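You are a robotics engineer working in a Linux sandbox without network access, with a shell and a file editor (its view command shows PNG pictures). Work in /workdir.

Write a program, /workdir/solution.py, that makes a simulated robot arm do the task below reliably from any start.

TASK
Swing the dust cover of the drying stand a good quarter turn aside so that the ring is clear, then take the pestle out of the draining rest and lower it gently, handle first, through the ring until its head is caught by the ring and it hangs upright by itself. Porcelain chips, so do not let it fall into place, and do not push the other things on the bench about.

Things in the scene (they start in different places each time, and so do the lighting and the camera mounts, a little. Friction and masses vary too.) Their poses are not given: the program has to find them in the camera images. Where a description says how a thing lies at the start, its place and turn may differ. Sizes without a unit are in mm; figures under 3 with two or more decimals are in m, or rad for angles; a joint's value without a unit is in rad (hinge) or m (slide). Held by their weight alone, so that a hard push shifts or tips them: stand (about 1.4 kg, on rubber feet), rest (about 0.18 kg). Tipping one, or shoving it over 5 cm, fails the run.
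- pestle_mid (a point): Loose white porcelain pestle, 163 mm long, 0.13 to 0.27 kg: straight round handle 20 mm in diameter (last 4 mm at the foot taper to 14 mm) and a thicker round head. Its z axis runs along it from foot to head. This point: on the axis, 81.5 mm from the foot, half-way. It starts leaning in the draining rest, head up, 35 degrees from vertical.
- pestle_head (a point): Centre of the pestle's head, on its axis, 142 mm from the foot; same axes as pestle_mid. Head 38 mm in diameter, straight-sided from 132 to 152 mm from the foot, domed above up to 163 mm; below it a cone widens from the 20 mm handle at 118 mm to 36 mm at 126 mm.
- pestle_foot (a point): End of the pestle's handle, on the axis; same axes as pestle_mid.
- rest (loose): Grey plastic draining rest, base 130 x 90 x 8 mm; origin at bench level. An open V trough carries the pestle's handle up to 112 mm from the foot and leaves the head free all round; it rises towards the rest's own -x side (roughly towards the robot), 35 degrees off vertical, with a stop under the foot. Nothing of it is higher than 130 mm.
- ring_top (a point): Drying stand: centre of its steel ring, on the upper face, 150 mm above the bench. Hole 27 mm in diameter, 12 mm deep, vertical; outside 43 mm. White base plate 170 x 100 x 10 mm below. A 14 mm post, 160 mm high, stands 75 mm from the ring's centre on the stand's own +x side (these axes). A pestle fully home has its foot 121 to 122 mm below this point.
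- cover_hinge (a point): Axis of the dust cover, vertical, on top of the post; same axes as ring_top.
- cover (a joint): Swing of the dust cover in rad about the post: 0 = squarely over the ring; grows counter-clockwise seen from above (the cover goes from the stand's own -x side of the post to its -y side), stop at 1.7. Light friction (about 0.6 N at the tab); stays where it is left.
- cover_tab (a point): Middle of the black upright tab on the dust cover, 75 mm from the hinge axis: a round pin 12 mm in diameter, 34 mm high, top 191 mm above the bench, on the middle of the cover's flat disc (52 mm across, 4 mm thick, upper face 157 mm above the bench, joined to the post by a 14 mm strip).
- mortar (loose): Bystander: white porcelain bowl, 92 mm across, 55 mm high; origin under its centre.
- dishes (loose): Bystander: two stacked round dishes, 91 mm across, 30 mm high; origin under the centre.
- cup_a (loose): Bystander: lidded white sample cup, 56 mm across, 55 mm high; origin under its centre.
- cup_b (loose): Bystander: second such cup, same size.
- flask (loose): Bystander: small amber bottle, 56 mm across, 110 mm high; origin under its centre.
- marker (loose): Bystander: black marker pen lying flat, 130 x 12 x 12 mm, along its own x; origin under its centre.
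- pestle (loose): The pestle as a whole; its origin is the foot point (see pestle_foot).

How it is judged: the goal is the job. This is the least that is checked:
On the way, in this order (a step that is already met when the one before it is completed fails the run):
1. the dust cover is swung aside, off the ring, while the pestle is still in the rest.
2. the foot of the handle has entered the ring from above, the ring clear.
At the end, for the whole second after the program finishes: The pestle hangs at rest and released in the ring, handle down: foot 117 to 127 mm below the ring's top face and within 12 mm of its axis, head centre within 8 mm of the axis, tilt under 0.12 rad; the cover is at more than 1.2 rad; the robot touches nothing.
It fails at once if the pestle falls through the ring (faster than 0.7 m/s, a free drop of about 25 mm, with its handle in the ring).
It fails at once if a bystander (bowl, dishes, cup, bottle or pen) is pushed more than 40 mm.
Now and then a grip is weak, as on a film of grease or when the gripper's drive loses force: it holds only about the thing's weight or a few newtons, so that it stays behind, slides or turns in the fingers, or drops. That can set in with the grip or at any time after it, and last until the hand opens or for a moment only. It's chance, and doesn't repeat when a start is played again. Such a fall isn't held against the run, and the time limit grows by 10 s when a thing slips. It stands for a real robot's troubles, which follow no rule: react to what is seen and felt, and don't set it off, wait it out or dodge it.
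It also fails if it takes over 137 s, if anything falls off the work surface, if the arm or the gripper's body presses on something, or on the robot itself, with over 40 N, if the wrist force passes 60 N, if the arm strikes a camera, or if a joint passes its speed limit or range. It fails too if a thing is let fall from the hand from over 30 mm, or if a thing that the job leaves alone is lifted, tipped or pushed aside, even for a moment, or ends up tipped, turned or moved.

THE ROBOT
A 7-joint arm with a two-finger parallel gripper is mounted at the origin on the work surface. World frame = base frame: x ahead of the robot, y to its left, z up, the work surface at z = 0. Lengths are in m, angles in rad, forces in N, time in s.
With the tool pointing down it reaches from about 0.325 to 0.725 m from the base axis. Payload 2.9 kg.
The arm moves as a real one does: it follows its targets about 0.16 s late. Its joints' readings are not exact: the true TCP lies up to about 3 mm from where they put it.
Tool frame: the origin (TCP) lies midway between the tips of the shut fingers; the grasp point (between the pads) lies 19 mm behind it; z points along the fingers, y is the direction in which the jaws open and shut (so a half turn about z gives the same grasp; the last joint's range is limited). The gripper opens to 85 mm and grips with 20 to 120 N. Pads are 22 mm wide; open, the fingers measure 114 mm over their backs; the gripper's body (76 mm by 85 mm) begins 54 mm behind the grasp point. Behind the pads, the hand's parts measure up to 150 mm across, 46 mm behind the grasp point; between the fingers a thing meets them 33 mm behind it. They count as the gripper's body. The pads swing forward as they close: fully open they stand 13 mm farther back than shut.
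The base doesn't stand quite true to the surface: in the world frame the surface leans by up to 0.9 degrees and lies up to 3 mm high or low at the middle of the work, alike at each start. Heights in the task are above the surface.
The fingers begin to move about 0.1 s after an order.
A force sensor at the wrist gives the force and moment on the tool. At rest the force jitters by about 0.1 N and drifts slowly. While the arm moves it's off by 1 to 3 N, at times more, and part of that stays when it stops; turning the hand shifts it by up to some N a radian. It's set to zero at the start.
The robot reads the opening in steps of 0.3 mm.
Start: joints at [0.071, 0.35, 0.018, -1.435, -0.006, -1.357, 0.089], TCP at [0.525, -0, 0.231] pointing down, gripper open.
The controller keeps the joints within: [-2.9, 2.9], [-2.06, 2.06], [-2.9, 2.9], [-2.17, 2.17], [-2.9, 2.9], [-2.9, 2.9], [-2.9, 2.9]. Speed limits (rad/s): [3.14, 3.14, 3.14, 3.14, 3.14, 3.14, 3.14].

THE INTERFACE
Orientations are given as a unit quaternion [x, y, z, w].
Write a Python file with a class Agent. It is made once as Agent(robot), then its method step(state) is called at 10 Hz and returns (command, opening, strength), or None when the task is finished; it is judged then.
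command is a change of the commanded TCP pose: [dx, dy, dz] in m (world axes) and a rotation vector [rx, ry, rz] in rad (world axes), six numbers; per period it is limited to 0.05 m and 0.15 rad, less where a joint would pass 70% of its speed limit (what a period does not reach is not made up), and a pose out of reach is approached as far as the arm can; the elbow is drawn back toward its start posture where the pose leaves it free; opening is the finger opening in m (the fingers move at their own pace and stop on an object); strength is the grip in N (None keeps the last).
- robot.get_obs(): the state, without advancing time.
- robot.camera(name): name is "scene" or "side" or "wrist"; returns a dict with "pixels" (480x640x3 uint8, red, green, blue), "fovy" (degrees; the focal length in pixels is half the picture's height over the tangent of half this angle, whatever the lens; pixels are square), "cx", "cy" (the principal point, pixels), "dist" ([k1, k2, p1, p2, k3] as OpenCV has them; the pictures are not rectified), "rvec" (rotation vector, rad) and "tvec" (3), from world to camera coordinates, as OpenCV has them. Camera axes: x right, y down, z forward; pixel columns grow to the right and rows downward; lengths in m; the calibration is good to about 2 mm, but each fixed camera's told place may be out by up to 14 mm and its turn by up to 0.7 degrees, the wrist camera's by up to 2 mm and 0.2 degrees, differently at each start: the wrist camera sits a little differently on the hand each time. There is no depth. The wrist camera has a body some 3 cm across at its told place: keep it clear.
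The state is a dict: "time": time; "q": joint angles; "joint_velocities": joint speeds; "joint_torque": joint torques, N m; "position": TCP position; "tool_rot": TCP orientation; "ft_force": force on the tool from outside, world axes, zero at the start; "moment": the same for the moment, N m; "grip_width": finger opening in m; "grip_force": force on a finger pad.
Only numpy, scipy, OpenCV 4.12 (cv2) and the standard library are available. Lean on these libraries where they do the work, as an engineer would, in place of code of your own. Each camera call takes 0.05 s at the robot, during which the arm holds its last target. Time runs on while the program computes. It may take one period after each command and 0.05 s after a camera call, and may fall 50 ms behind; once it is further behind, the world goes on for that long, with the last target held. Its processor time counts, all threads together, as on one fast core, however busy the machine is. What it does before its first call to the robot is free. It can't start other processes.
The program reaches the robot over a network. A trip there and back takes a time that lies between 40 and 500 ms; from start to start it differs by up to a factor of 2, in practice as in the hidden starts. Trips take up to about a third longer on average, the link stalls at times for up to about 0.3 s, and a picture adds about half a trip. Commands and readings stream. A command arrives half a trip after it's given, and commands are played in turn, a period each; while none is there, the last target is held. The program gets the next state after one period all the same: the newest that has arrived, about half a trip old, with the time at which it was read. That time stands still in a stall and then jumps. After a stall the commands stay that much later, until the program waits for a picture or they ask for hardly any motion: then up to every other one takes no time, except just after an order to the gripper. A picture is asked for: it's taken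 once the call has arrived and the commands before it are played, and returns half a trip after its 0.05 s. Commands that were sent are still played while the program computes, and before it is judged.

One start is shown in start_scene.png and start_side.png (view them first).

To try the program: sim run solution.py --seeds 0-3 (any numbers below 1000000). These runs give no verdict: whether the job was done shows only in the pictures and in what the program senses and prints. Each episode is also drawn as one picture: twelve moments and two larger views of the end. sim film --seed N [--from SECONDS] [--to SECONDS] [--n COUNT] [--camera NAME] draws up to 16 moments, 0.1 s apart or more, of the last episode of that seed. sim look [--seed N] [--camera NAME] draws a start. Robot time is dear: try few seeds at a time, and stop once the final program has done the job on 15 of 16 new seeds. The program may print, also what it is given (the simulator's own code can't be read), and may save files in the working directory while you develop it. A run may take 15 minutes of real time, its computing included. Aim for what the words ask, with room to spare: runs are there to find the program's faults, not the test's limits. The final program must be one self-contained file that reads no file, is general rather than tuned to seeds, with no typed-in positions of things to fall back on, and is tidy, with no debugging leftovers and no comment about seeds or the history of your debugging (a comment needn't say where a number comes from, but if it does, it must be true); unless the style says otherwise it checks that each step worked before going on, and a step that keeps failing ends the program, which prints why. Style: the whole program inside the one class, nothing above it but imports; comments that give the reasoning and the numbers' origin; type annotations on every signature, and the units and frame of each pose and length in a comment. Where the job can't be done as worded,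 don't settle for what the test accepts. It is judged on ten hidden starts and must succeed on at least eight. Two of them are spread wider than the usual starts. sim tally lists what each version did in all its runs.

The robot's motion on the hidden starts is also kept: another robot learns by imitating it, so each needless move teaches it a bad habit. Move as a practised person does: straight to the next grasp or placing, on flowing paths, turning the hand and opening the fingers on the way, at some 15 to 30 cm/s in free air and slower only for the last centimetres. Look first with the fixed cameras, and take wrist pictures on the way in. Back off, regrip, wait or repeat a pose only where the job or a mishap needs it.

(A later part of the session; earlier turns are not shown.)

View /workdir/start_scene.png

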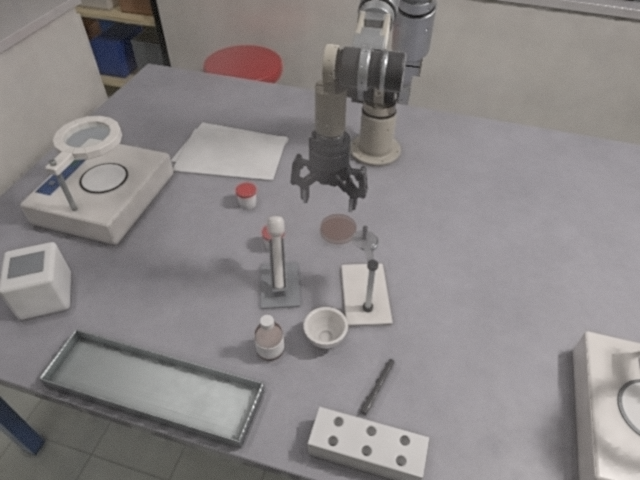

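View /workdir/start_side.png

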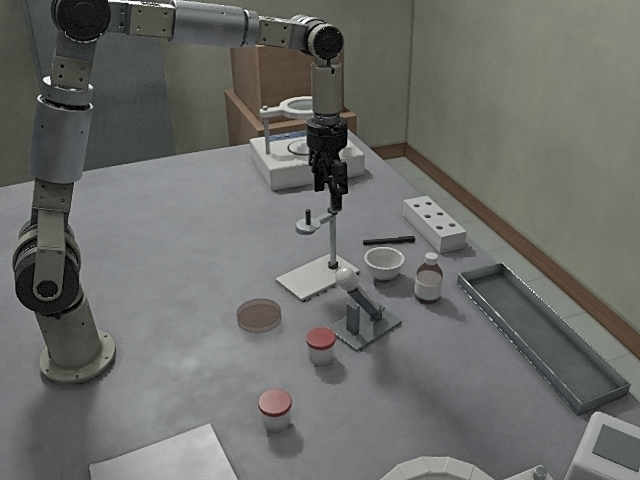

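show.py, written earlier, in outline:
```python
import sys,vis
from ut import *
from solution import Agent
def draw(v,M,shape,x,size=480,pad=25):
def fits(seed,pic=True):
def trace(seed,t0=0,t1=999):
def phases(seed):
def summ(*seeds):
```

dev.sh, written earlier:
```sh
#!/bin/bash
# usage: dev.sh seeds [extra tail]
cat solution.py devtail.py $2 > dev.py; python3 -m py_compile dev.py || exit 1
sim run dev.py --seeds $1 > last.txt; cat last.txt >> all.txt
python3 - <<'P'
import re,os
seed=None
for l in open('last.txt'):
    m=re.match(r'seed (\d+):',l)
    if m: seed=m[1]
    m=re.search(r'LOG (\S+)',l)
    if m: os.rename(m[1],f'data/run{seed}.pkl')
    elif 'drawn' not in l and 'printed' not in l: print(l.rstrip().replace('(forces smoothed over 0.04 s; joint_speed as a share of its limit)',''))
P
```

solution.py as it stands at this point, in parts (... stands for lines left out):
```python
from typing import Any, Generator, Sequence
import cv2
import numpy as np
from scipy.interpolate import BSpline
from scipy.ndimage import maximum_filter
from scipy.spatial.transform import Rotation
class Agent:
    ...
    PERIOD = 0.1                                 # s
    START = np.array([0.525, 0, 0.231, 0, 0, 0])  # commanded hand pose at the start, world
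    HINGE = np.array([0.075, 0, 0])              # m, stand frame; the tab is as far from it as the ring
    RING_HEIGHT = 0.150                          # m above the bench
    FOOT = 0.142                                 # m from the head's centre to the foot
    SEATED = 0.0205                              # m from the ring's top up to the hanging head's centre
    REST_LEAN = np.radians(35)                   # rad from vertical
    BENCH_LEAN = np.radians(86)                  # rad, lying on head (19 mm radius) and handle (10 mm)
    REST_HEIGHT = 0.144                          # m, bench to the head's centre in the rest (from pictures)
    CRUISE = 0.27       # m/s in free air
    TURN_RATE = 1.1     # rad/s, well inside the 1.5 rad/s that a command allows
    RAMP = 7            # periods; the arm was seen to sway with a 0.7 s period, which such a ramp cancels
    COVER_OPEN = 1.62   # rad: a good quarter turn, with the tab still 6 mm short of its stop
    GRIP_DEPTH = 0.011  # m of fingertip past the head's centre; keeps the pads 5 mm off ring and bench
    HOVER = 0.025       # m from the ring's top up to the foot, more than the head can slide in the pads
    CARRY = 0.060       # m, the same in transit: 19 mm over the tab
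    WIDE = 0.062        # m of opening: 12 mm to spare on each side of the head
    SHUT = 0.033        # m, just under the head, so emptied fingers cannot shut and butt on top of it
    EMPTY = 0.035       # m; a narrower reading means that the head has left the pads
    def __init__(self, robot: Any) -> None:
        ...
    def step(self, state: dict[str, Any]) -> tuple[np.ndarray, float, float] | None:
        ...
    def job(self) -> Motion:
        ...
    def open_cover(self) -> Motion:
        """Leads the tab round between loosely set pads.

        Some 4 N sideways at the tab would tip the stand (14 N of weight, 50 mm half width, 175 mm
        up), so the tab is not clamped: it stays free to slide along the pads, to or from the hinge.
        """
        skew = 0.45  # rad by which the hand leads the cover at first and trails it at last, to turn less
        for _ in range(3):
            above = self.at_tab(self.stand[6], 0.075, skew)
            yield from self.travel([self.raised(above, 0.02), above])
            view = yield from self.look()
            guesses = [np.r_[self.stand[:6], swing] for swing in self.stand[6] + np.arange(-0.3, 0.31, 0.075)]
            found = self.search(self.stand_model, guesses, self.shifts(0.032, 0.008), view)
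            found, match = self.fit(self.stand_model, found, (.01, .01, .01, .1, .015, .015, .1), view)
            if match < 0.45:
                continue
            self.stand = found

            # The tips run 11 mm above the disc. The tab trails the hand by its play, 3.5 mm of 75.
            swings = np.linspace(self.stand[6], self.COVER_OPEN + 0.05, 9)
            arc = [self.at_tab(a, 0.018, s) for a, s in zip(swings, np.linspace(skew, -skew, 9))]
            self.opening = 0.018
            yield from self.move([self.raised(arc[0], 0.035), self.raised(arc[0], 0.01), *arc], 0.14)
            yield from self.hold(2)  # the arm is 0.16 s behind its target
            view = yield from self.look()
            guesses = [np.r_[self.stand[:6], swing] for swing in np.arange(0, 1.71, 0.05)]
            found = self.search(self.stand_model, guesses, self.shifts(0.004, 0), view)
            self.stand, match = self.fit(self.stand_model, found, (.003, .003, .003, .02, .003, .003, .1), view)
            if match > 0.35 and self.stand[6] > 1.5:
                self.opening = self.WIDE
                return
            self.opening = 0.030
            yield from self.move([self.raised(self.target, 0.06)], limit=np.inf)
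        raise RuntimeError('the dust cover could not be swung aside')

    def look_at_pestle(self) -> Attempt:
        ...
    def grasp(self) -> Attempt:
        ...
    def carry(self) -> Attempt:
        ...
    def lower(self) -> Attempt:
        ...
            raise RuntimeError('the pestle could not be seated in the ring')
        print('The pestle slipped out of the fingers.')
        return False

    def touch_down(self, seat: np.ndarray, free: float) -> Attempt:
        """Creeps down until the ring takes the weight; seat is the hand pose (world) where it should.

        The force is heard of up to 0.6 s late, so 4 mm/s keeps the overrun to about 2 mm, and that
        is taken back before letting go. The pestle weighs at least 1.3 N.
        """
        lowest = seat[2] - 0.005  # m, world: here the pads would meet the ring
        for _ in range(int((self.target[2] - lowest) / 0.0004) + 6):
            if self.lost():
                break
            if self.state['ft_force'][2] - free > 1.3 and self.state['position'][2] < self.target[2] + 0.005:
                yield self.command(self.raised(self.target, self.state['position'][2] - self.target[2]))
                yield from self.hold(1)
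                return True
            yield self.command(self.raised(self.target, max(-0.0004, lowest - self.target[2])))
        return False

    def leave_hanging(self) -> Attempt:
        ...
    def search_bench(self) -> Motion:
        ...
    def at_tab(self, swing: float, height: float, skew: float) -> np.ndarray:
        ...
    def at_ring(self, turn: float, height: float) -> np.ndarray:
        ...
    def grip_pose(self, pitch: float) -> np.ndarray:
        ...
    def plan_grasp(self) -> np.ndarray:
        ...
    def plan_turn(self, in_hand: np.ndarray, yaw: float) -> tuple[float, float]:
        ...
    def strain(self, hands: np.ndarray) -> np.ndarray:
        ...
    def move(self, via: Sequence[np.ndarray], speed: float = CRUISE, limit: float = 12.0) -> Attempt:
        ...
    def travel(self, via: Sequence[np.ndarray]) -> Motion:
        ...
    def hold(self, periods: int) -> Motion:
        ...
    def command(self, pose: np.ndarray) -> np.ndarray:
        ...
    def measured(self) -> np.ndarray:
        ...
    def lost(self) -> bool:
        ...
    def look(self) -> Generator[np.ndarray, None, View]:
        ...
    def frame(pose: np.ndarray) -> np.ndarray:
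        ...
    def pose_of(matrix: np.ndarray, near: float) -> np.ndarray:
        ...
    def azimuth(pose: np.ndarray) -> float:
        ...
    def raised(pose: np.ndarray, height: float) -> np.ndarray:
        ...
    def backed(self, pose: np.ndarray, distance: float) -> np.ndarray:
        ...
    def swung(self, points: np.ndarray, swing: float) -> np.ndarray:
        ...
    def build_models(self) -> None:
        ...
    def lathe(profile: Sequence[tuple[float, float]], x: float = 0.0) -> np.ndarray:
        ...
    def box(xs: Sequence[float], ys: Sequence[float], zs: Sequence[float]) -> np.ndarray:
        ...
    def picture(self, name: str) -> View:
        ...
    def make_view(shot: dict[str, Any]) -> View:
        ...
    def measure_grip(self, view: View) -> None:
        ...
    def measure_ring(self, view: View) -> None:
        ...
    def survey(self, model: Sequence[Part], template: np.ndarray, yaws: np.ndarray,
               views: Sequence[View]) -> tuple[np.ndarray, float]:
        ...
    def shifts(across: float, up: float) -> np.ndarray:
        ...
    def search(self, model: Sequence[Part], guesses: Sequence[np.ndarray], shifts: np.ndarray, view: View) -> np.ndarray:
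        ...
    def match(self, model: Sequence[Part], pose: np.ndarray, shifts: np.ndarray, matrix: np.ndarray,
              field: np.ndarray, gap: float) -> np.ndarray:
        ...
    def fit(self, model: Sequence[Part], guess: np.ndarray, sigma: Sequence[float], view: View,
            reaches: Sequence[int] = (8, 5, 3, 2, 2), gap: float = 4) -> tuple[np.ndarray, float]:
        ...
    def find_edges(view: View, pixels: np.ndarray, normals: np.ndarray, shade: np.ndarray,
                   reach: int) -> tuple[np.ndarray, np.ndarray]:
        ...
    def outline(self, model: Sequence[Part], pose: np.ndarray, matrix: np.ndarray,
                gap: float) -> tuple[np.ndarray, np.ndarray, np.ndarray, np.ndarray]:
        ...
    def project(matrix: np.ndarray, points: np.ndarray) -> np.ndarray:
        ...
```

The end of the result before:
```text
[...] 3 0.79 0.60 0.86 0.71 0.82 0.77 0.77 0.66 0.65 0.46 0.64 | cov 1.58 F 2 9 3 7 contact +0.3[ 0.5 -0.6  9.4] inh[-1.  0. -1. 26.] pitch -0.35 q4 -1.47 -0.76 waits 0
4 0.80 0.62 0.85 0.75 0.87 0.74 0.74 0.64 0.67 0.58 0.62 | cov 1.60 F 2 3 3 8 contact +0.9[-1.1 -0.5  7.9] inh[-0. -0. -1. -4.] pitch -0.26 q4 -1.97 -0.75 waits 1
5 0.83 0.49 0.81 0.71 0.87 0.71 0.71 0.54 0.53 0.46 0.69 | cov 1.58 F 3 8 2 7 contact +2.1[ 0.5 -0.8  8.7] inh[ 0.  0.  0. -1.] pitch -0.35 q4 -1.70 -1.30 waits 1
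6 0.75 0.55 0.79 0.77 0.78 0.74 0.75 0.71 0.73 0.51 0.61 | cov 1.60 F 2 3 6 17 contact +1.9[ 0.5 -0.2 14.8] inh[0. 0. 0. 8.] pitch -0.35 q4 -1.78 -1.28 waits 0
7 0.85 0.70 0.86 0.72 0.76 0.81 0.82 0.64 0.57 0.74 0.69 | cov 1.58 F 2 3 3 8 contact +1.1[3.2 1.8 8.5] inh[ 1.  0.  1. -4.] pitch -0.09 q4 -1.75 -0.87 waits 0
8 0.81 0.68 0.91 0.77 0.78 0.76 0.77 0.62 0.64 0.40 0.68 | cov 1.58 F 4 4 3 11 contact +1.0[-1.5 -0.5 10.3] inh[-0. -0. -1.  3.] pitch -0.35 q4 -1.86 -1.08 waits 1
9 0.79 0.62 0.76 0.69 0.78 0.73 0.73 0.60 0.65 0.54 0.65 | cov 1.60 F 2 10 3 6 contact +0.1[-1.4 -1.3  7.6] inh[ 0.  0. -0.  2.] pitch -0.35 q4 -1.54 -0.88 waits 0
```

```bash
cd /workdir; python3 show.py trace 6 17.2 20; python3 show.py trace 9 10.3 13; python3 show.py phases 9; cp $(ls pics/film_*_6.png | tail -1) m.png
```

View /workdir/m.png

```text
17.23 lower/move                   [ 380.  -208.2  201.2] [-0.03  0.01  0.34] [-0.1 -0.5 58.8] [-0.5 -0.1 -2.4] 37.1 26 
17.31 lower/move                   [ 380.  -208.1  191.5] [-0.03  0.01  0.34] [-0.1 -0.5 62.4] [-0.5  0.2 -2.4] 37.1 26 
17.43 lower/move                   [ 380.  -208.   181.8] [-0.03  0.01  0.34] [-0.1 -0.5 63.7] [-0.2  0.2 -2.5] 37.1 26 
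17.52 lower/move                   [ 380.  -207.9  173.4] [-0.03  0.01  0.34] [ 0.1 -0.5 66.3] [ 0.3 -0.1 -2.3] 37.1 26 
17.62 lower/move                   [ 380.  -207.9  166.5] [-0.03  0.01  0.34] [ 0.1 -0.6 64.4] [-0.3 -0.4 -2.7] 37.1 26 
17.73 lower/move                   [ 380.  -207.8  160.9] [-0.03  0.01  0.34] [ 0.1 -0.6 59.6] [ 0.1 -0.  -2.3] 37.1 26 
17.83 lower/move                   [ 380.  -207.8  156.7] [-0.03  0.01  0.34] [ 0.1 -0.5 53.1] [-0.1 -0.1 -2.5] 37.1 26 
17.90 lower/move                   [ 380.  -207.8  154. ] [-0.03  0.01  0.34] [ 0.1 -0.5 49.4] [-0.  -0.8 -1.6] 37.1 26 
18.02 lower/move                   [ 380.  -207.8  152.6] [-0.03  0.01  0.34] [ 0.1 -0.4 38.6] [-0.5 -0.2 -2.7] 37.1 26 
18.13 lower/touch_down             [ 380.  -207.8  152.2] [-0.03  0.01  0.34] [ 0.  -0.3 29.1] [ 0.1 -0.5 -2.4] 37.1 26 
18.23 lower/touch_down             [ 380.  -207.8  151.8] [-0.03  0.01  0.34] [ 0.  -0.2 22.1] [-0.3 -0.3 -2.7] 37.1 26 
18.31 lower/touch_down             [ 380.  -207.8  151.4] [-0.03  0.01  0.34] [ 0.  -0.2 16.8] [-0.3 -0.4 -2.3] 37.1 26 
18.43 lower/touch_down             [ 380.  -207.8  151. ] [-0.03  0.01  0.34] [-0.  -0.1 10.3] [-0.  -0.1 -2.6] 37.1 26 
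18.52 lower/touch_down             [ 380.  -207.8  150.6] [-0.03  0.01  0.34] [ 0.  -0.1  7.1] [-0.   0.3 -2.3] 37.1 26 
18.62 lower/touch_down             [ 380.  -207.8  150.2] [-0.03  0.01  0.34] [-0.  -0.   4.9] [-0.2 -0.1 -2.6] 37.1 26 
18.71 lower/touch_down             [ 380.  -207.8  149.8] [-0.03  0.01  0.34] [ 0.  -0.   3.9] [ 0.1 -0.3 -2.2] 37.1 26 
18.83 lower/touch_down             [ 380.  -207.8  149.4] [-0.03  0.01  0.34] [-0.  -0.2  3.3] [-0.5 -0.4 -1.8] 37.1 26 
18.88 lower/touch_down             [ 380.  -207.8  149. ] [-0.03  0.01  0.34] [-0.2 -0.3  3.5] [-0.7 -0.8 -1.5] 37.1 26 
19.02 lower/touch_down             [ 380.  -207.8  151.9] [-0.03  0.01  0.34] [-0.4 -0.7  0. ] [-1.2 -0.8  1.4] 37.1 27 
19.13 lower/touch_down/hold        [ 380.  -207.8  151.9] [-0.03  0.01  0.34] [-0.4 -0.7 -0.2] [-1.1 -0.6  5.4] 37.1 27 
19.23 leave_hanging/hold           [ 380.  -207.8  151.9] [-0.03  0.01  0.34] [-0.5 -0.7 -0.3] [-0.4 -0.6  7.5] 37.1 27 
19.33 leave_hanging/move           [ 380.7 -207.8  154. ] [-0.03  0.01  0.34] [-1.3 -0.7 -2.3] [ 0.4 -0.7  9.7] 37.1 27 
19.42 leave_hanging/move           [ 382.1 -207.9  158. ] [-0.03  0.01  0.34] [-2.7 -0.6 -6.5] [ 0.3 -0.5 12.4] 37.1 27 
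19.52 leave_hanging/move           [ 384.3 -208.   164.1] [-0.03  0.01  0.34] [ -4.9  -0.6 -12.6] [ 0.   0.2 14.9] 37.1 28 
19.63 leave_hanging/move           [ 387.1 -208.1  172.1] [-0.03  0.01  0.34] [ -7.6  -0.5 -20.7] [-1.3  1.1 16.8] 37.1 28 
19.73 leave_hanging/move           [ 390.  -208.3  180.2] [-0.03  0.01  0.34] [-10.5  -0.3 -28.8] [-0.8  0.9 16.5] 37.1 28 
19.83 leave_hanging/move           [ 392.8 -208.5  188.3] [-0.03  0.01  0.34] [-12.5   0.4 -38.7] [ 1.9 -0.3 -3.3] 45.4 0 
19.93 leave_hanging/move           [ 395.7 -208.6  196.4] [-0.03  0.01  0.34] [-15.4   0.9 -46.7] [-0.5  0.3 -0.9] 59.1 0 
10.33 grasp/move                   [ 450.8 -357.8  131.5] [ 0.39  0.   -0.27] [-11.8  -3.5  43.2] [ 0.1 -0.7 -0.5] 62.1 0 
10.43 grasp/move                   [ 451.8 -357.4  127.9] [ 0.39  0.   -0.27] [-10.3  -4.1  36.7] [-0.3 -0.7 -0. ] 62.1 0 
10.49 grasp/move                   [ 452.2 -357.3  126.1] [ 0.39  0.   -0.27] [-9.1 -3.8 32.6] [-0.6 -0.3 -0.3] 62.1 0 
10.63 grasp/hold                   [ 452.2 -357.3  126.1] [ 0.39  0.   -0.27] [-5.5 -2.3 19.7] [-0.  -0.6 -0.8] 62.1 0 
10.73 grasp/hold                   [ 452.2 -357.3  126.1] [ 0.39  0.   -0.27] [-3.3 -1.3 12.6] [ 0.1 -0.6 -0.4] 62.1 0 
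10.83 grasp/hold                   [ 452.2 -357.3  126.1] [ 0.39  0.   -0.27] [-1.5 -0.4  7.1] [ 0.1 -0.4 -0.1] 62.1 0 
10.93 grasp/hold                   [ 452.2 -357.3  126.1] [ 0.39  0.   -0.27] [-0.2  0.4  3.7] [ 0.2 -0.4 -0.3] 62.1 0 
11.02 grasp/hold                   [ 452.2 -357.3  126.1] [ 0.39  0.   -0.27] [0.1 0.3 1.7] [-0.1 -0.2 -0.4] 62.1 0 
11.11 carry/move                   [ 452.2 -357.2  129.7] [ 0.39  0.   -0.27] [ 0.2  0.1 -2.7] [-0.1 -0.3  0.1] 62.1 0 0.05
11.63 carry/move                   [ 452.2 -357.   136.7] [ 0.39  0.   -0.27] [  0.   -0.4 -11.6] [-1.9  0.4  8.5] 37.1 27 
11.73 carry/move                   [ 452.2 -356.4  147.2] [ 0.39  0.   -0.27] [  0.   -1.  -22.2] [-2.1  0.6  9.4] 37.1 27 
11.86 carry/move                   [ 452.2 -354.8  161.1] [ 0.39  0.   -0.27] [  0.   -2.6 -36.1] [-2.   0.5  8.7] 37.1 27 
11.93 carry/move                   [ 452.2 -351.6  178.4] [ 0.39  0.   -0.27] [  0.1  -5.8 -53.3] [-1.3 -0.2  5.6] 37.1 26 
12.07 carry/move                   [ 452.2 -345.7  198.5] [ 0.39  0.   -0.26] [ -0.3 -11.1 -72. ] [ 0.4 -1.1 -2.3] 37.1 26 
12.12 carry/move                   [ 452.1 -335.8  221. ] [ 0.39  0.   -0.25] [ -1.5 -20.  -92.4] [ 0.1 -0.2 -2.5] 37.1 26 
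12.26 carry/move                   [ 452.  -322.7  241.8] [ 0.39  0.   -0.24] [ -1.7 -32.2 -99.3] [ 0.  -1.4 -2.4] 37.1 26 
12.33 carry/move                   [ 451.9 -306.7  260.3] [ 0.39  0.   -0.23] [  -0.9  -47.8 -107.1] [ 0.2  0.  -1.9] 37.1 26 
12.43 carry/move                   [ 451.7 -288.2  276.5] [ 0.39  0.   -0.21] [  -0.6  -65.7 -109.2] [-0.4 -0.9 -1. ] 37.1 26 
12.56 carry/move                   [ 451.6 -267.9  290.3] [ 0.39  0.   -0.19] [  -1.9  -82.5 -102.1] [ 0.2 -0.5 -2.2] 37.1 26 
12.65 carry/move                   [ 451.4 -246.2  301.8] [ 0.39  0.   -0.17] [ -3.4 -99.9 -95.4] [ 0.2 -0.5 -1.8] 37.1 26 
12.77 carry/move                   [ 451.3 -223.5  311.2] [ 0.39  0.   -0.15] [  -3.2 -110.2  -80.7] [ 0.6 -1.2 -2.6] 37.1 26 
12.86 carry/move                   [ 451.1 -200.2  318.9] [ 0.39  0.   -0.13] [  -2.2 -119.6  -70.5] [ 0.3 -0.7 -1.1] 37.1 26 
12.97 carry/move                   [ 450.9 -176.4  325. ] [ 0.39  0.   -0.1 ] [  -2.  -125.1  -57.7] [-0.2 -1.1 -1.3] 37.1 26 
open_cover/travel/move 0.0(18,2N) open_cover/move 2.9(18,2N) open_cover/hold 5.1(2,2N) look_at_pestle/travel/move 5.3(31,2N) grasp/move 9.0(12,1N) grasp/hold 10.6(5,1N) carry/move 11.1(38,10N) lower/move 15.4(21,3N) lower/touch_down 18.0(13,2N) lower/touch_down/hold 19.3(1,3N) leave_hanging/hold 19.4(1,3N) leave_hanging/move 19.5(10,6N)  20.5(1,1N)  
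 q [-0.71  0.14 -0.21 -1.54 -0.11 -2.01 -1.31] [ 0.53  0.68  0.38 -0.88  0.34 -1.04  0.38]
```

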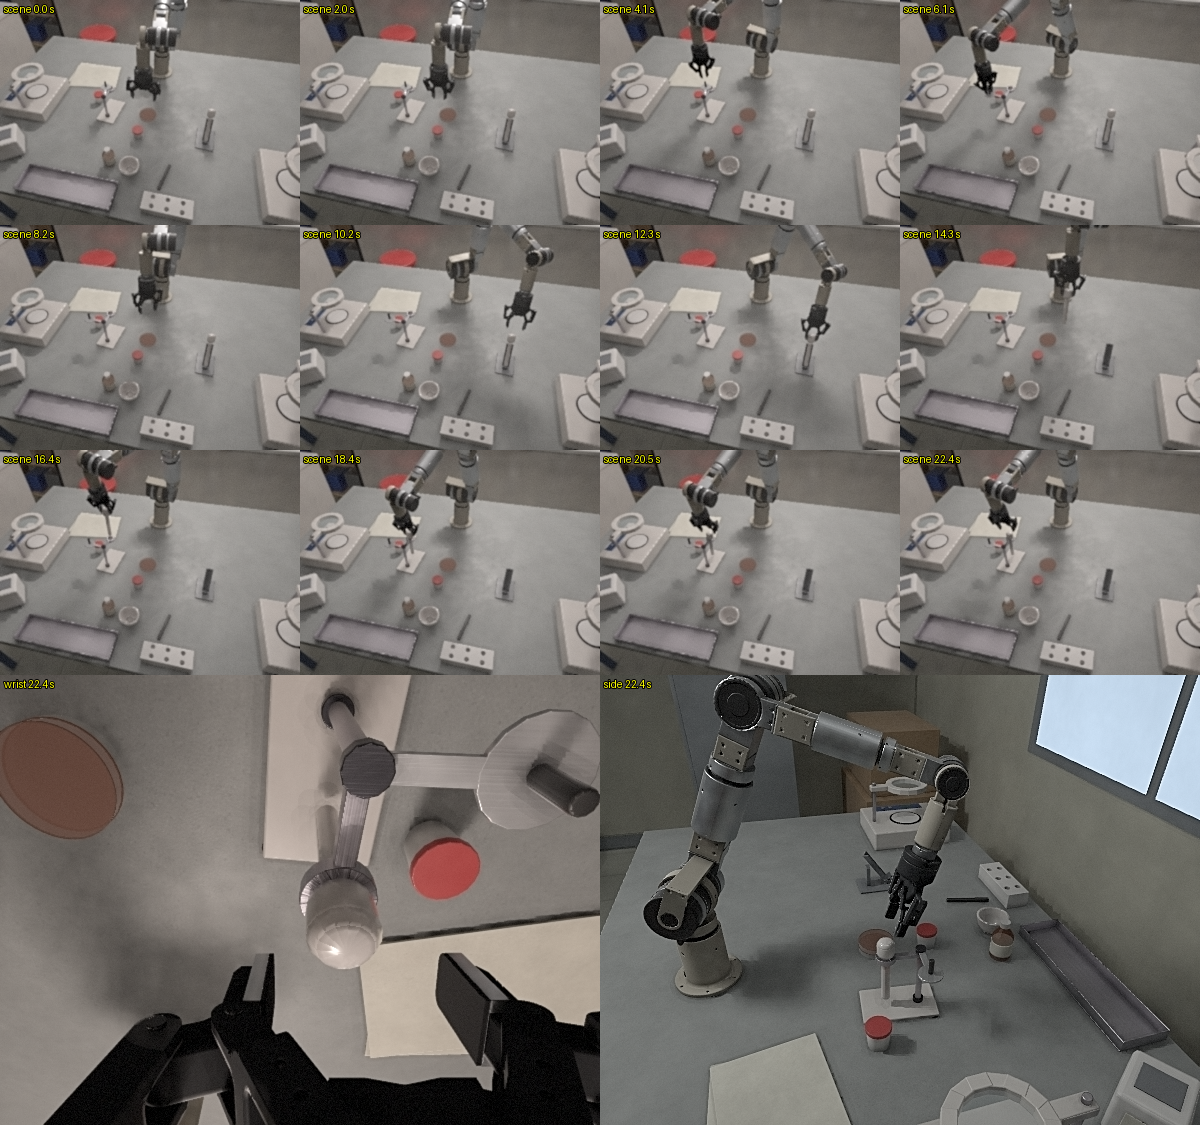

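```bash
cd /workdir; python3 - <<'E'
s=open('solution.py').read()
def rep(a,b):
    global s
    assert s.count(a)==1,a
    s=s.replace(a,b)
rep("so 4 mm/s keeps","so 3 mm/s keeps")
rep("/ 0.0004) + 6","/ 0.0003) + 6")
rep("max(-0.0004,","max(-0.0003,")
rep("""self.target[2]))
                yield from self.hold(1)""","""self.target[2]))
                yield from self.hold(2)""")
rep("by its play, 3.5 mm of 75.","by its play, 4.5 mm of 75.")
rep("self.COVER_OPEN + 0.05","self.COVER_OPEN + 0.06")
open('solution.py','w').write(s)
E
cat > inj.py <<'E'

_Dev=Agent
class Agent(_Dev):
    n=0
    def step(s,state):
        r=super().step(state)
        if r is None: return r
        ph=s.L[-1][3]
        if s.n or ph.startswith(PHASE): s.n+=1
        if AT<=s.n<AT+DUR: r=(r[0],0.044,r[2])
        return r
E
(cat inj.py; echo "PHASE='carry';AT=1;DUR=5") > injA.py; (cat inj.py; echo "PHASE='carry';AT=14;DUR=2") > injB.py
./dev.sh 2 injA.py; python3 show.py phases 2; ./dev.sh 3-5 injB.py; for s in 3 4 5; do python3 show.py phases $s; python3 show.py fits $s 0 | tail -n +8; done
```

```text
seed 2: ran (27.88 s, 0.53 s of it while the program computed)
  peaks : {'wrist_N': 8.48, 'joint_speed': 0.39}
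    The pestle slipped out of the fingers.
    Done: the pestle hangs in the ring.
1 run
open_cover/travel/move 0.0(20,1N) open_cover/move 3.1(19,2N) open_cover/hold 5.4(2,2N) look_at_pestle/travel/move 5.6(35,2N) grasp/move 9.6(12,1N) grasp/hold 11.3(5,1N) carry/move 11.8(13,2N) look_at_pestle/travel/move 13.6(12,2N) grasp/move 14.8(11,1N) grasp/hold 16.3(5,1N) carry/move 16.8(36,5N) lower/move 20.9(21,3N) lower/touch_down 23.6(11,3N) lower/touch_down/hold 24.7(2,6N) leave_hanging/hold 24.9(1,8N) leave_hanging/move 25.0(10,8N)  26.0(1,1N)  
 q [-0.79  0.12 -0.17 -1.72 -0.32 -1.98 -1.52] [ 0.66  0.69  0.2  -0.85  0.08 -0.94  1.24]
seed 3: ran (46.32 s, 1.1 s of it while the program computed)
  peaks : {'wrist_N': 59.02, 'joint_speed': 0.55}
    The pestle slipped out of the fingers.
    Looking for the pestle on the bench.
    The grasp missed; trying again.
    The pestle has shifted in the fingers; setting it upright again.
    The handle caught on the ring; backing out.
    The pestle has shifted in the fingers; setting it upright again.
    The handle caught on the ring; backing out.
    The pestle has shifted in the fingers; setting it upright again.
    Stopped: the pestle could not be seated in the ring.
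seed 4: ran (29.02 s, 0.72 s of it while the program computed)
  peaks : {'wrist_N': 21.08, 'joint_speed': 0.6}
    The pestle slipped out of the fingers.
    Looking for the pestle on the bench.
    The grasp missed; trying again.
    Stopped: the pestle struck something on the way to the ring.
seed 5: stopped at 18.85 s: the arm or the gripper's body pressed on something with over 40 N (gripper body on cover_c0) (18.85 s, 0.69 s of it while the program computed)
  peaks : {'wrist_N': 44.68, 'joint_speed': 0.49}
    The pestle slipped out of the fingers.
    Looking for the pestle on the bench.
3 run
open_cover/travel/move 0.0(14,3N) open_cover/move 2.6(19,2N) open_cover/hold 5.1(2,2N) look_at_pestle/travel/move 5.3(27,2N) grasp/move 8.6(12,1N) grasp/hold 10.3(5,1N) carry/move 10.8(24,9N) search_bench/hold 13.7(8,1N) look_at_pestle/travel/move 14.5(42,2N) grasp/move 20.4(11,1N) grasp/hold 22.1(13,10N) grasp/move 23.9(9,10N) look_at_pestle/travel/move 24.8(22,1N) grasp/move 27.5(11,2N) grasp/hold 29.2(5,1N) carry/move 29.7(34,4N) lower/move 33.6(80,60N)  44.7(1,2N)  
 q [-0.61  0.07 -0.4  -1.92 -1.19 -1.77 -2.76] [ 1.21  0.64  0.38 -1.1   0.23 -0.93  0.21]
 15.5 survey          0.68 [ 356.2 -137.1   19. ] [ 2.769 -0.    -1.501  0.   ] d [0. 0. 0.]
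 19.2 look_at_pestle  0.90 [ 346.4 -128.1   11.7] [ 2.716 -0.    -1.515  0.   ] d [-1.8  1.  -7.3]
 20.9 look_at_pestle  0.90 [ 346.2 -129.4   13.5] [ 2.713 -0.    -1.51   0.   ] d [-0.2 -1.3  1.9]
 26.4 look_at_pestle  0.90 [ 346.6 -127.5   10.7] [ 2.708 -0.    -1.52   0.   ] d [ 0.4 -2.1  5.2]
 28.0 look_at_pestle  0.91 [ 346.5 -128.7   13.5] [ 2.705 -0.    -1.51   0.   ] d [-0.1 -1.2  2.8]
 30.2 measure_grip    0.19 [-0.7  0.3  9.1] [-0.005 -0.003 -1.157  0.   ] d [-0.7  0.3 -1.9]
 30.2 measure_grip    0.41 [ 0.2 -0.3  8.8] [ 0.001  0.007 -0.36   0.   ] d [ 0.2 -0.3  1.8]
 34.1 measure_grip    0.32 [ 0.7  0.8 10.6] [-0.002 -0.    -0.355  0.   ] d [0.5 1.1 1.8]
 34.1 measure_grip    0.59 [-0.5 -0.3 10.4] [ 0.024  0.004 -1.152  0.   ] d [ 1.5 -0.3  1.4]
 34.1 measure_ring    0.41 [530.9 210.6 147.9] [0.058 0.019 0.005 1.625] d [ 2.1 -0.1 -1.1]
 36.2 measure_grip    0.57 [-0.4 -0.3 10.1] [ 0.028  0.004 -1.177  0.   ] d [ 0.1 -0.1 -0.3]
 36.2 measure_grip    0.67 [-0.5 -0.4 10.5] [ 0.012 -0.    -1.094  0.   ] d [-0.5 -0.4 -0.5]
 36.2 measure_ring    0.07 [530.  209.7 147.8] [0.057 0.018 0.006 1.641] d [-0.9 -0.9 -0.1]
 39.2 measure_grip    0.41 [-1.2 -0.9  9.3] [-0.    -0.006 -1.032  0.   ] d [-0.6 -0.5 -1.1]
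 39.2 measure_grip    0.52 [-2.7  0.4 13.7] [ 0.005 -0.002 -1.311  0.   ] d [1.3 0.4 0.7]
 39.2 measure_ring    0.07 [530.4 209.9 148.1] [0.056 0.017 0.005 1.642] d [-0.5 -0.7  0.2]
 40.7 measure_grip    0.62 [-3.   0.4 13.4] [-0.006 -0.009 -1.263  0.   ] d [-0.2 -0.  -0.3]
 40.7 measure_grip    0.62 [-2.9  0.4 13.5] [-0.008 -0.006 -1.256  0.   ] d [1.1 0.4 0.5]
 40.7 measure_ring    0.02 [534.1 207.9 147.5] [0.06  0.019 0.006 1.611] d [-0.8  1.3 -0.4]
 43.7 measure_grip    0.31 [-3.1  0.4 13.6] [-0.014 -0.011 -1.234  0.   ] d [-0.1  0.   0.2]
 43.7 measure_grip    0.52 [-5.3  0.3 13.5] [ 0.     0.001 -1.465  0.   ] d [0.7 0.3 2.5]
 43.7 measure_ring    0.02 [532.1 209.2 147.9] [0.056 0.017 0.006 1.632] d [-2.8 -1.4  0. ]
open_cover/travel/move 0.0(13,1N) open_cover/move 2.4(19,2N) open_cover/hold 4.8(2,2N) look_at_pestle/travel/move 4.9(26,2N) look_at_pestle/look/hold 8.2(1,1N) grasp/move 8.8(12,1N) grasp/hold 10.0(5,1N) carry/move 10.5(20,4N) search_bench/hold 12.9(8,2N) look_at_pestle/travel/move 13.7(32,2N) grasp/move 18.3(15,9N) grasp/hold 20.3(2,1N) grasp/move 20.5(8,0N) look_at_pestle/travel/move 21.3(22,1N) grasp/move 23.9(11,1N) grasp/hold 25.4(5,1N) carry/move 25.9(10,18N)  27.5(1,2N)  
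 q [-0.42  0.02 -0.27 -2.09 -0.58 -1.82 -1.11] [ 0.95  0.7   0.17 -0.95  0.1  -0.66  2.25]
 14.6 survey          0.70 [416.8 108.2  18.9] [-1.101  0.    -1.501  0.   ] d [0. 0. 0.]
 17.2 look_at_pestle  0.90 [417.3 107.2   9.2] [-1.082  0.    -1.494  0.   ] d [ 0.6 -1.  -1.8]
 18.8 look_at_pestle  0.90 [418.2 107.8  13.4] [-1.083  0.    -1.49   0.   ] d [0.9 0.6 4.3]
 22.8 look_at_pestle  0.89 [417.7 107.6   9.9] [-1.081  0.    -1.495  0.   ] d [-0.4  3.8  4.5]
 24.3 look_at_pestle  0.89 [418.2 107.8  13.4] [-1.081  0.    -1.492  0.   ] d [0.5 0.2 3.5]
 26.4 measure_grip    0.77 [ 1.   0.5 12.1] [-0.005 -0.011 -1.019  0.   ] d [1.  0.5 1.1]
 26.4 measure_grip    0.78 [ 0.9  0.5 11.8] [-0.005 -0.01  -1.022  0.   ] d [0.9 0.5 2.8]
open_cover/travel/move 0.0(18,2N) open_cover/move 2.8(18,3N) open_cover/hold 5.1(2,1N) look_at_pestle/travel/move 5.3(25,2N) look_at_pestle/look/hold 8.3(1,1N) grasp/move 8.8(12,1N) grasp/hold 10.1(5,1N) carry/move 10.6(23,8N) search_bench/hold 13.3(8,1N) look_at_pestle/travel/move 14.1(32,33N)  
 q [-0.12  0.19 -0.34 -1.7  -0.24 -1.72 -0.5 ] [ 0.57  0.73  0.19 -1.05  0.1  -0.82  2.57]
 14.9 survey          0.49 [500.4 100.5  19. ] [-2.034  0.    -1.501  0.   ] d [0. 0. 0.]
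 17.5 look_at_pestle  0.93 [498.9  95.5  12.6] [-2.054  0.    -1.493  0.   ] d [ 2.6 -1.   1.7]
```

```bash
cd /workdir; python3 show.py trace 3 21.3 24; echo; python3 show.py trace 3 35.5 38.8; echo; python3 show.py trace 4 19 20.6; echo; python3 show.py trace 4 25.5 28; python3 show.py fits 5 0 | head -4; python3 - <<'E'
from show import *
ims=[]
for s,ids in ((3,[10,11,12,15,16,17]),(4,[9,10,13]),(5,[7,8,9])):
    L,P,F=load(f'data/run{s}.pkl');print(len(P))
    for i in ids:
        i=min(i,len(P)-1);im=P[i][0]['pixels'][...,::-1].copy();cv2.putText(im,'%d #%d %.1f'%(s,i,P[i][1]['time']),(5,20),0,.7,(0,255,255),2);ims.append(cv2.resize(im,(480,360)))
vis.mosaic(ims,4)
E
```

View /workdir/m.png

```text
21.32 grasp/move                   [ 352.8 -136.2   39.7] [ 2.34  0.   -0.35] [ 7.7 -6.3 27.6] [ 0.  -0.4 -0.2] 62.1 0 
21.46 grasp/move                   [ 350.5 -133.8   30.6] [ 2.34  0.   -0.35] [ 9.5 -8.3 34.8] [ 0.  -0.3  0.1] 62.1 0 
21.52 grasp/move                   [ 348.2 -131.5   21.5] [ 2.34  0.   -0.35] [ 11.3 -10.3  42.3] [ 0.2 -0.1  0. ] 62.1 0 
21.60 grasp/move                   [ 346.3 -129.6   14.2] [ 2.34  0.   -0.35] [ 12.2 -11.5  46.3] [-0.5 -0.4  0.3] 62.1 0 
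21.73 grasp/move                   [ 345.  -128.1    8.7] [ 2.34  0.   -0.35] [ 11.4 -11.2  43.9] [ 0.2 -0.2  0.6] 62.1 0 
21.82 grasp/move                   [ 344.  -127.2    5. ] [ 2.34  0.   -0.35] [ 10.4 -10.4  40.4] [-0.3 -0.9  0.2] 62.1 0 
21.95 grasp/move                   [ 343.6 -126.7    3.2] [ 2.34  0.   -0.35] [ 8.1 -8.2 31.9] [-0.4 -0.6  0.1] 62.1 0 
22.05 grasp/hold                   [ 343.6 -126.7    3.2] [ 2.34  0.   -0.35] [ 6.  -6.1 23.7] [ 0.3 -0.1 -0.9] 62.1 0 
22.13 grasp/hold                   [ 343.6 -126.7    3.2] [ 2.34  0.   -0.35] [ 4.3 -4.4 17.2] [-0.1 -0.9 -0.5] 62.1 0 
22.25 grasp/hold                   [ 343.6 -126.7    3.2] [ 2.34  0.   -0.35] [ 2.4 -2.4  9.7] [-0.5 -0.1 -0.3] 62.1 0 
22.33 grasp/hold                   [ 343.6 -126.7    3.2] [ 2.34  0.   -0.35] [ 1.4 -1.4  5.7] [-0.8  0.2 -0.1] 62.1 0 
22.45 grasp/hold                   [ 343.6 -126.7    3.2] [ 2.34  0.   -0.35] [ 0.4 -0.5  2.2] [-0.5 -0.4 -0.1] 62.1 0 
22.53 grasp/hold                   [ 343.6 -126.7    3.2] [ 2.34  0.   -0.35] [ 0.2 -0.2  1.1] [-0.  -0.6 -0.3] 62.1 0 
23.18 grasp/hold                   [ 343.6 -126.7    3.2] [ 2.34  0.   -0.35] [ 0.1 -0.2  0.7] [ 1.2 -1.  10.2] 40.4 50 
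23.27 grasp/hold                   [ 343.6 -126.7    3.2] [ 2.34  0.   -0.35] [ 0.1 -0.2  0.7] [ 1.2 -1.  10. ] 40.4 50 
23.38 grasp/hold                   [ 343.6 -126.7    3.2] [ 2.34  0.   -0.35] [ 0.  -0.2  0.7] [ 1.2 -1.  10. ] 40.4 50 
23.48 grasp/hold                   [ 343.6 -126.7    3.2] [ 2.34  0.   -0.35] [ 0.  -0.2  0.7] [ 1.2 -1.  10. ] 40.4 50 
23.57 grasp/hold                   [ 343.6 -126.7    3.2] [ 2.34  0.   -0.35] [ 0.1 -0.3  0.7] [ 1.2 -1.  10. ] 40.4 50 
23.68 grasp/hold                   [ 343.6 -126.7    3.2] [ 2.34  0.   -0.35] [ 0.  -0.3  0.7] [ 1.3 -1.   9.9] 40.4 50 
23.76 grasp/hold                   [ 343.6 -126.7    3.2] [ 2.34  0.   -0.35] [ 0.1 -0.3  0.7] [ 1.2 -0.9 10. ] 40.4 50 
23.88 grasp/move                   [ 344.4 -127.5    6.3] [ 2.34  0.   -0.35] [-0.7  0.6 -2.4] [ 1.1 -1.  10. ] 40.4 50 
23.98 grasp/move                   [ 346.  -129.2   12.6] [ 2.34  0.   -0.35] [-2.3  2.2 -8.7] [ 1.3 -1.1 10.1] 40.4 50 

35.53 lower/move                   [537.7 202.3 310.1] [ 2.34 -0.03  1.14] [-0.5  2.8 15.1] [-0.6  0.1 -2.1] 36.2 53 
35.63 lower/move                   [537.7 202.3 308.8] [ 2.34 -0.03  1.14] [-0.2  2.9 16.2] [-0.1 -0.5 -2.3] 36.2 53 0.08
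36.33 lower/move                   [537.6 202.4 306. ] [ 2.34 -0.02  1.12] [-0.1 -0.3  5. ] [-0.3 -0.3 -2.5] 36.2 53 
36.46 lower/move                   [537.5 202.4 301.9] [ 2.34 -0.02  1.1 ] [ 0.  -0.5  9. ] [-0.6 -0.6 -2.3] 36.2 53 
36.56 lower/move                   [537.5 202.5 296.4] [ 2.34 -0.02  1.09] [ 0.2 -0.4 14.2] [-0.2 -0.2 -2.5] 36.2 53 
36.67 lower/move                   [537.4 202.6 289.5] [ 2.34 -0.01  1.09] [ 0.5 -0.4 21. ] [-0.4 -0.2 -2.3] 36.2 53 
36.75 lower/move                   [537.4 202.6 281.2] [ 2.34 -0.01  1.09] [ 0.9 -0.4 29.1] [ 0.2 -0.2 -1.9] 36.2 53 
36.86 lower/move                   [537.4 202.7 271.6] [ 2.34 -0.01  1.09] [-0.1 -1.4 34.9] [-0.6 -0.3 -2.5] 36.2 53 
36.98 lower/move                   [537.3 202.8 262. ] [ 2.34 -0.01  1.09] [-0.2 -1.3 40.6] [ 0.  -0.3 -2.2] 36.2 53 
37.03 lower/move                   [537.3 202.9 252.3] [ 2.34 -0.01  1.09] [-0.  -1.2 47.9] [ 0.1 -0.5 -2.2] 36.2 53 
37.16 lower/move                   [537.3 203.  242.7] [ 2.34 -0.01  1.09] [ 0.4 -0.6 50.9] [ 0.2 -0.6 -2.6] 36.2 53 
37.27 lower/move                   [537.2 203.1 233. ] [ 2.34 -0.01  1.09] [ 1.5  1.1 54.1] [ 0.7 -0.1 -1.5] 36.2 53 
37.36 lower/move                   [537.8 203.1 245.6] [ 2.34 -0.02  1.09] [ 1.7  0.  37.6] [-0.6 -0.3 10. ] 36.2 54 
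37.46 lower/move                   [538.4 203.1 258.1] [ 2.34 -0.02  1.09] [ 3.5 -2.7 24.3] [-0.5  0.9 28.6] 36.2 55 
37.58 lower/move                   [538.9 203.1 270.7] [ 2.34 -0.02  1.09] [  8.1 -10.8   9.5] [ 1.  -5.6 33.8] 36.2 54 
37.67 lower/move                   [539.5 203.1 283.2] [ 2.34 -0.02  1.1 ] [ 10.  -13.8  -4.9] [ 3.4 -7.8 52.7] 36.2 54 
37.77 lower/move                   [539.4 203.1 284.5] [ 2.34 -0.02  1.1 ] [ 12.2 -17.1  -8.7] [  7.1 -11.   57.5] 36.2 52 
37.87 lower/move                   [539.2 203.  287. ] [ 2.34 -0.02  1.09] [ 12.8 -18.1 -11.5] [  5.5 -10.1  52.2] 36.2 52 
37.98 lower/move                   [538.9 202.9 290.7] [ 2.34 -0.02  1.09] [ 12.2 -15.6 -14.3] [ 5.2 -6.3 36.8] 36.2 51 
38.06 lower/move                   [538.6 202.8 294.5] [ 2.34 -0.02  1.09] [ 10.1 -13.8 -17.2] [ 4.9 -4.3 27.5] 36.2 51 
38.16 lower/move                   [538.4 202.7 298.3] [ 2.34 -0.02  1.09] [  7.5 -11.6 -19.9] [ 2.9 -2.6  8.7] 36.2 51 
38.26 lower/move                   [538.1 202.6 302. ] [ 2.34 -0.02  1.09] [  4.6  -8.2 -23.5] [ 0.3 -2.8  4.2] 36.2 51 
38.36 lower/move                   [537.8 202.5 305.8] [ 2.34 -0.02  1.09] [  2.1  -1.5 -28. ] [-0.7 -0.3 -3.9] 36.2 51 
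38.48 lower/move                   [537.6 202.4 308.3] [ 2.34 -0.01  1.09] [  1.    3.2 -24.9] [ 0.2  0.5 -2.5] 36.2 51 
38.54 lower/move                   [537.5 202.4 309.5] [ 2.34 -0.01  1.09] [  1.1   1.7 -22.1] [ 0.2 -1.1 -2.1] 36.2 51 
38.66 lower/move                   [537.7 202.2 311.6] [ 2.34 -0.01  1.1 ] [  0.8   1.1 -18.2] [ 0.1 -0.7 -2.2] 36.2 51 0.07

19.08 grasp/move                   [410.9 121.4  46.2] [-1.08  0.   -0.44] [-5.1  7.5 16.8] [ 0.1 -0.1  0.1] 62.1 0 
19.19 grasp/move                   [412.9 117.8  37.7] [-1.08  0.   -0.44] [-7.1 11.9 24.4] [-0.   0.1  0.1] 62.1 0 
19.29 grasp/move                   [414.8 114.3  29.2] [-1.08  0.   -0.44] [-8.7 15.9 30.8] [0.3 0.5 0. ] 62.1 0 
19.37 grasp/move                   [416.6 110.8  20.6] [-1.08  0.   -0.44] [-9.6 17.4 36.9] [-0.4  0.1  0.5] 62.1 0 
19.49 grasp/move                   [418.1 107.9  13.7] [-1.08  0.   -0.44] [-9.  17.  37.5] [-0.1  0.2  0.1] 62.1 0 
19.59 grasp/move                   [419.2 105.8   8.6] [-1.08  0.   -0.44] [-8.3 16.  35.7] [-0.1  0.   0.2] 62.1 0 
19.68 grasp/move                   [420.  104.4   5.2] [-1.08  0.   -0.44] [-7.3 14.2 31.8] [ 0.2 -0.2  0.5] 62.1 0 
19.78 grasp/move                   [420.4 103.7   3.5] [-1.08  0.   -0.44] [-5.7 11.1 25.2] [-0.4  0.5 -0.3] 62.1 0 
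19.88 grasp/move                   [419.5 105.7   7.9] [-1.08  0.   -0.44] [-2.6  6.  13.5] [-2.6 -0.   8.8] 62.1 0 
19.97 grasp/move                   [418.6 107.7  12.4] [-1.09  0.   -0.44] [-1.2  1.3  3.6] [-0.4 -0.3 -0.5] 62.1 0 
20.09 grasp/move                   [417.8 109.7  16.9] [-1.09  0.   -0.44] [ 1.1 -3.8 -7.1] [-0.3  0.3  0.1] 62.1 0 
20.19 grasp/move                   [416.9 111.7  21.4] [-1.09  0.   -0.44] [  2.9  -8.  -14.9] [-0.2  0.2  0. ] 62.1 0 
20.27 grasp/hold                   [416.9 111.7  21.4] [-1.09  0.   -0.44] [  3.2  -8.6 -15.5] [ 0.1  0.2 -0.2] 62.1 0 
20.38 grasp/hold                   [416.9 111.7  21.4] [-1.09  0.   -0.44] [  1.9  -7.8 -15.1] [ 0.7  0.3 -0.2] 62.1 0 
20.46 grasp/move                   [416.2 113.   24.7] [-1.09  0.   -0.44] [  0.4  -8.9 -16.8] [-0.3 -0.1 -0. ] 62.1 0 
20.57 grasp/move                   [414.7 115.6  31.2] [-1.09  0.   -0.44] [  1.8  -8.2 -17.4] [ 0.2 -0.5 -0. ] 62.1 0 

25.55 grasp/hold                   [420.4 103.7   3.5] [-1.08  0.   -0.44] [-2.5  4.6 11.6] [ 0.1 -0.5 -0.4] 62.1 0 
25.64 grasp/hold                   [420.4 103.7   3.5] [-1.08  0.   -0.44] [-1.5  2.6  6.8] [ 0.2  0.1 -0.6] 62.1 0 
25.74 grasp/hold                   [420.4 103.7   3.5] [-1.08  0.   -0.44] [-0.7  1.2  3.3] [-0.2 -0.  -0.2] 62.1 0 
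25.84 grasp/hold                   [420.4 103.7   3.5] [-1.08  0.   -0.44] [-0.2  0.3  1.4] [ 0.  -0.1 -0.2] 62.1 0 
25.93 carry/move                   [420.4 103.7   7. ] [-1.08  0.   -0.44] [ 0.2 -0.3 -2.8] [-0.3  0.4  0.2] 62.1 0 0.06
26.53 carry/move                   [420.4 103.7  14.2] [-1.08  0.   -0.44] [ 4.6 -1.4 -7. ] [ 2.7  2.2 16.7] 36.5 53 
26.64 carry/move                   [420.4 103.7  24.9] [-1.08  0.   -0.44] [  4.6  -1.4 -17.7] [ 2.3  2.2 17.5] 36.5 53 
26.75 carry/move                   [420.4 103.7  39.2] [-1.08  0.   -0.44] [  4.6  -1.4 -32. ] [ 2.4  2.3 17.4] 36.5 53 
26.85 carry/move                   [420.4 103.7  57. ] [-1.08  0.   -0.44] [  4.5  -1.4 -49.8] [ 3.3  1.9 16.3] 36.5 53 
26.93 carry/move                   [420.4 103.7  78.4] [-1.08  0.   -0.44] [  2.8  -2.2 -70.9] [2.  0.7 6.1] 36.5 51 
27.03 carry/move                   [419.9 102.7  61.6] [-1.08 -0.   -0.44] [ -1.6  -3.2 -50.4] [ 0.3  0.2 -2.7] 36.5 50 
27.15 carry/move                   [419.4 101.6  44.8] [-1.09 -0.   -0.44] [ -0.6  -2.  -20.5] [-0.4  1.1 -2.3] 36.5 50 
27.25 carry/move                   [418.8 100.5  28. ] [-1.09 -0.   -0.44] [ 0.5 -0.5 11. ] [-0.4  0.7 -2.5] 36.5 50 
27.35 carry/move                   [418.3  99.5  11.2] [-1.09 -0.01 -0.44] [ 1.4  0.9 45.1] [ 0.2  0.6 -0.9] 36.5 51 
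27.46                              [418.3  99.5  11.2] [-1.09 -0.01 -0.44] [ 2.1  1.5 52.5] [ 0.2  0.2 -1.5] 36.5 51 
  0.7 survey          0.83 [404.9 297.2 150.3] [-0.178  0.     0.     0.265] d [0. 0. 0.]
  0.7 survey          0.49 [ 509.7 -231.9  144.2] [-0.841 -0.    -0.611  0.   ] d [0. 0. 0.]
  3.2 open_cover      0.80 [409.1 293.8 147.1] [-0.205  0.018  0.009  0.29 ] d [ 0.2  0.6 -3.2]
  5.8 open_cover      0.71 [410.  294.8 148.5] [-0.206  0.017  0.007  1.592] d [0.9 1.  1.4]
19
13
9
```

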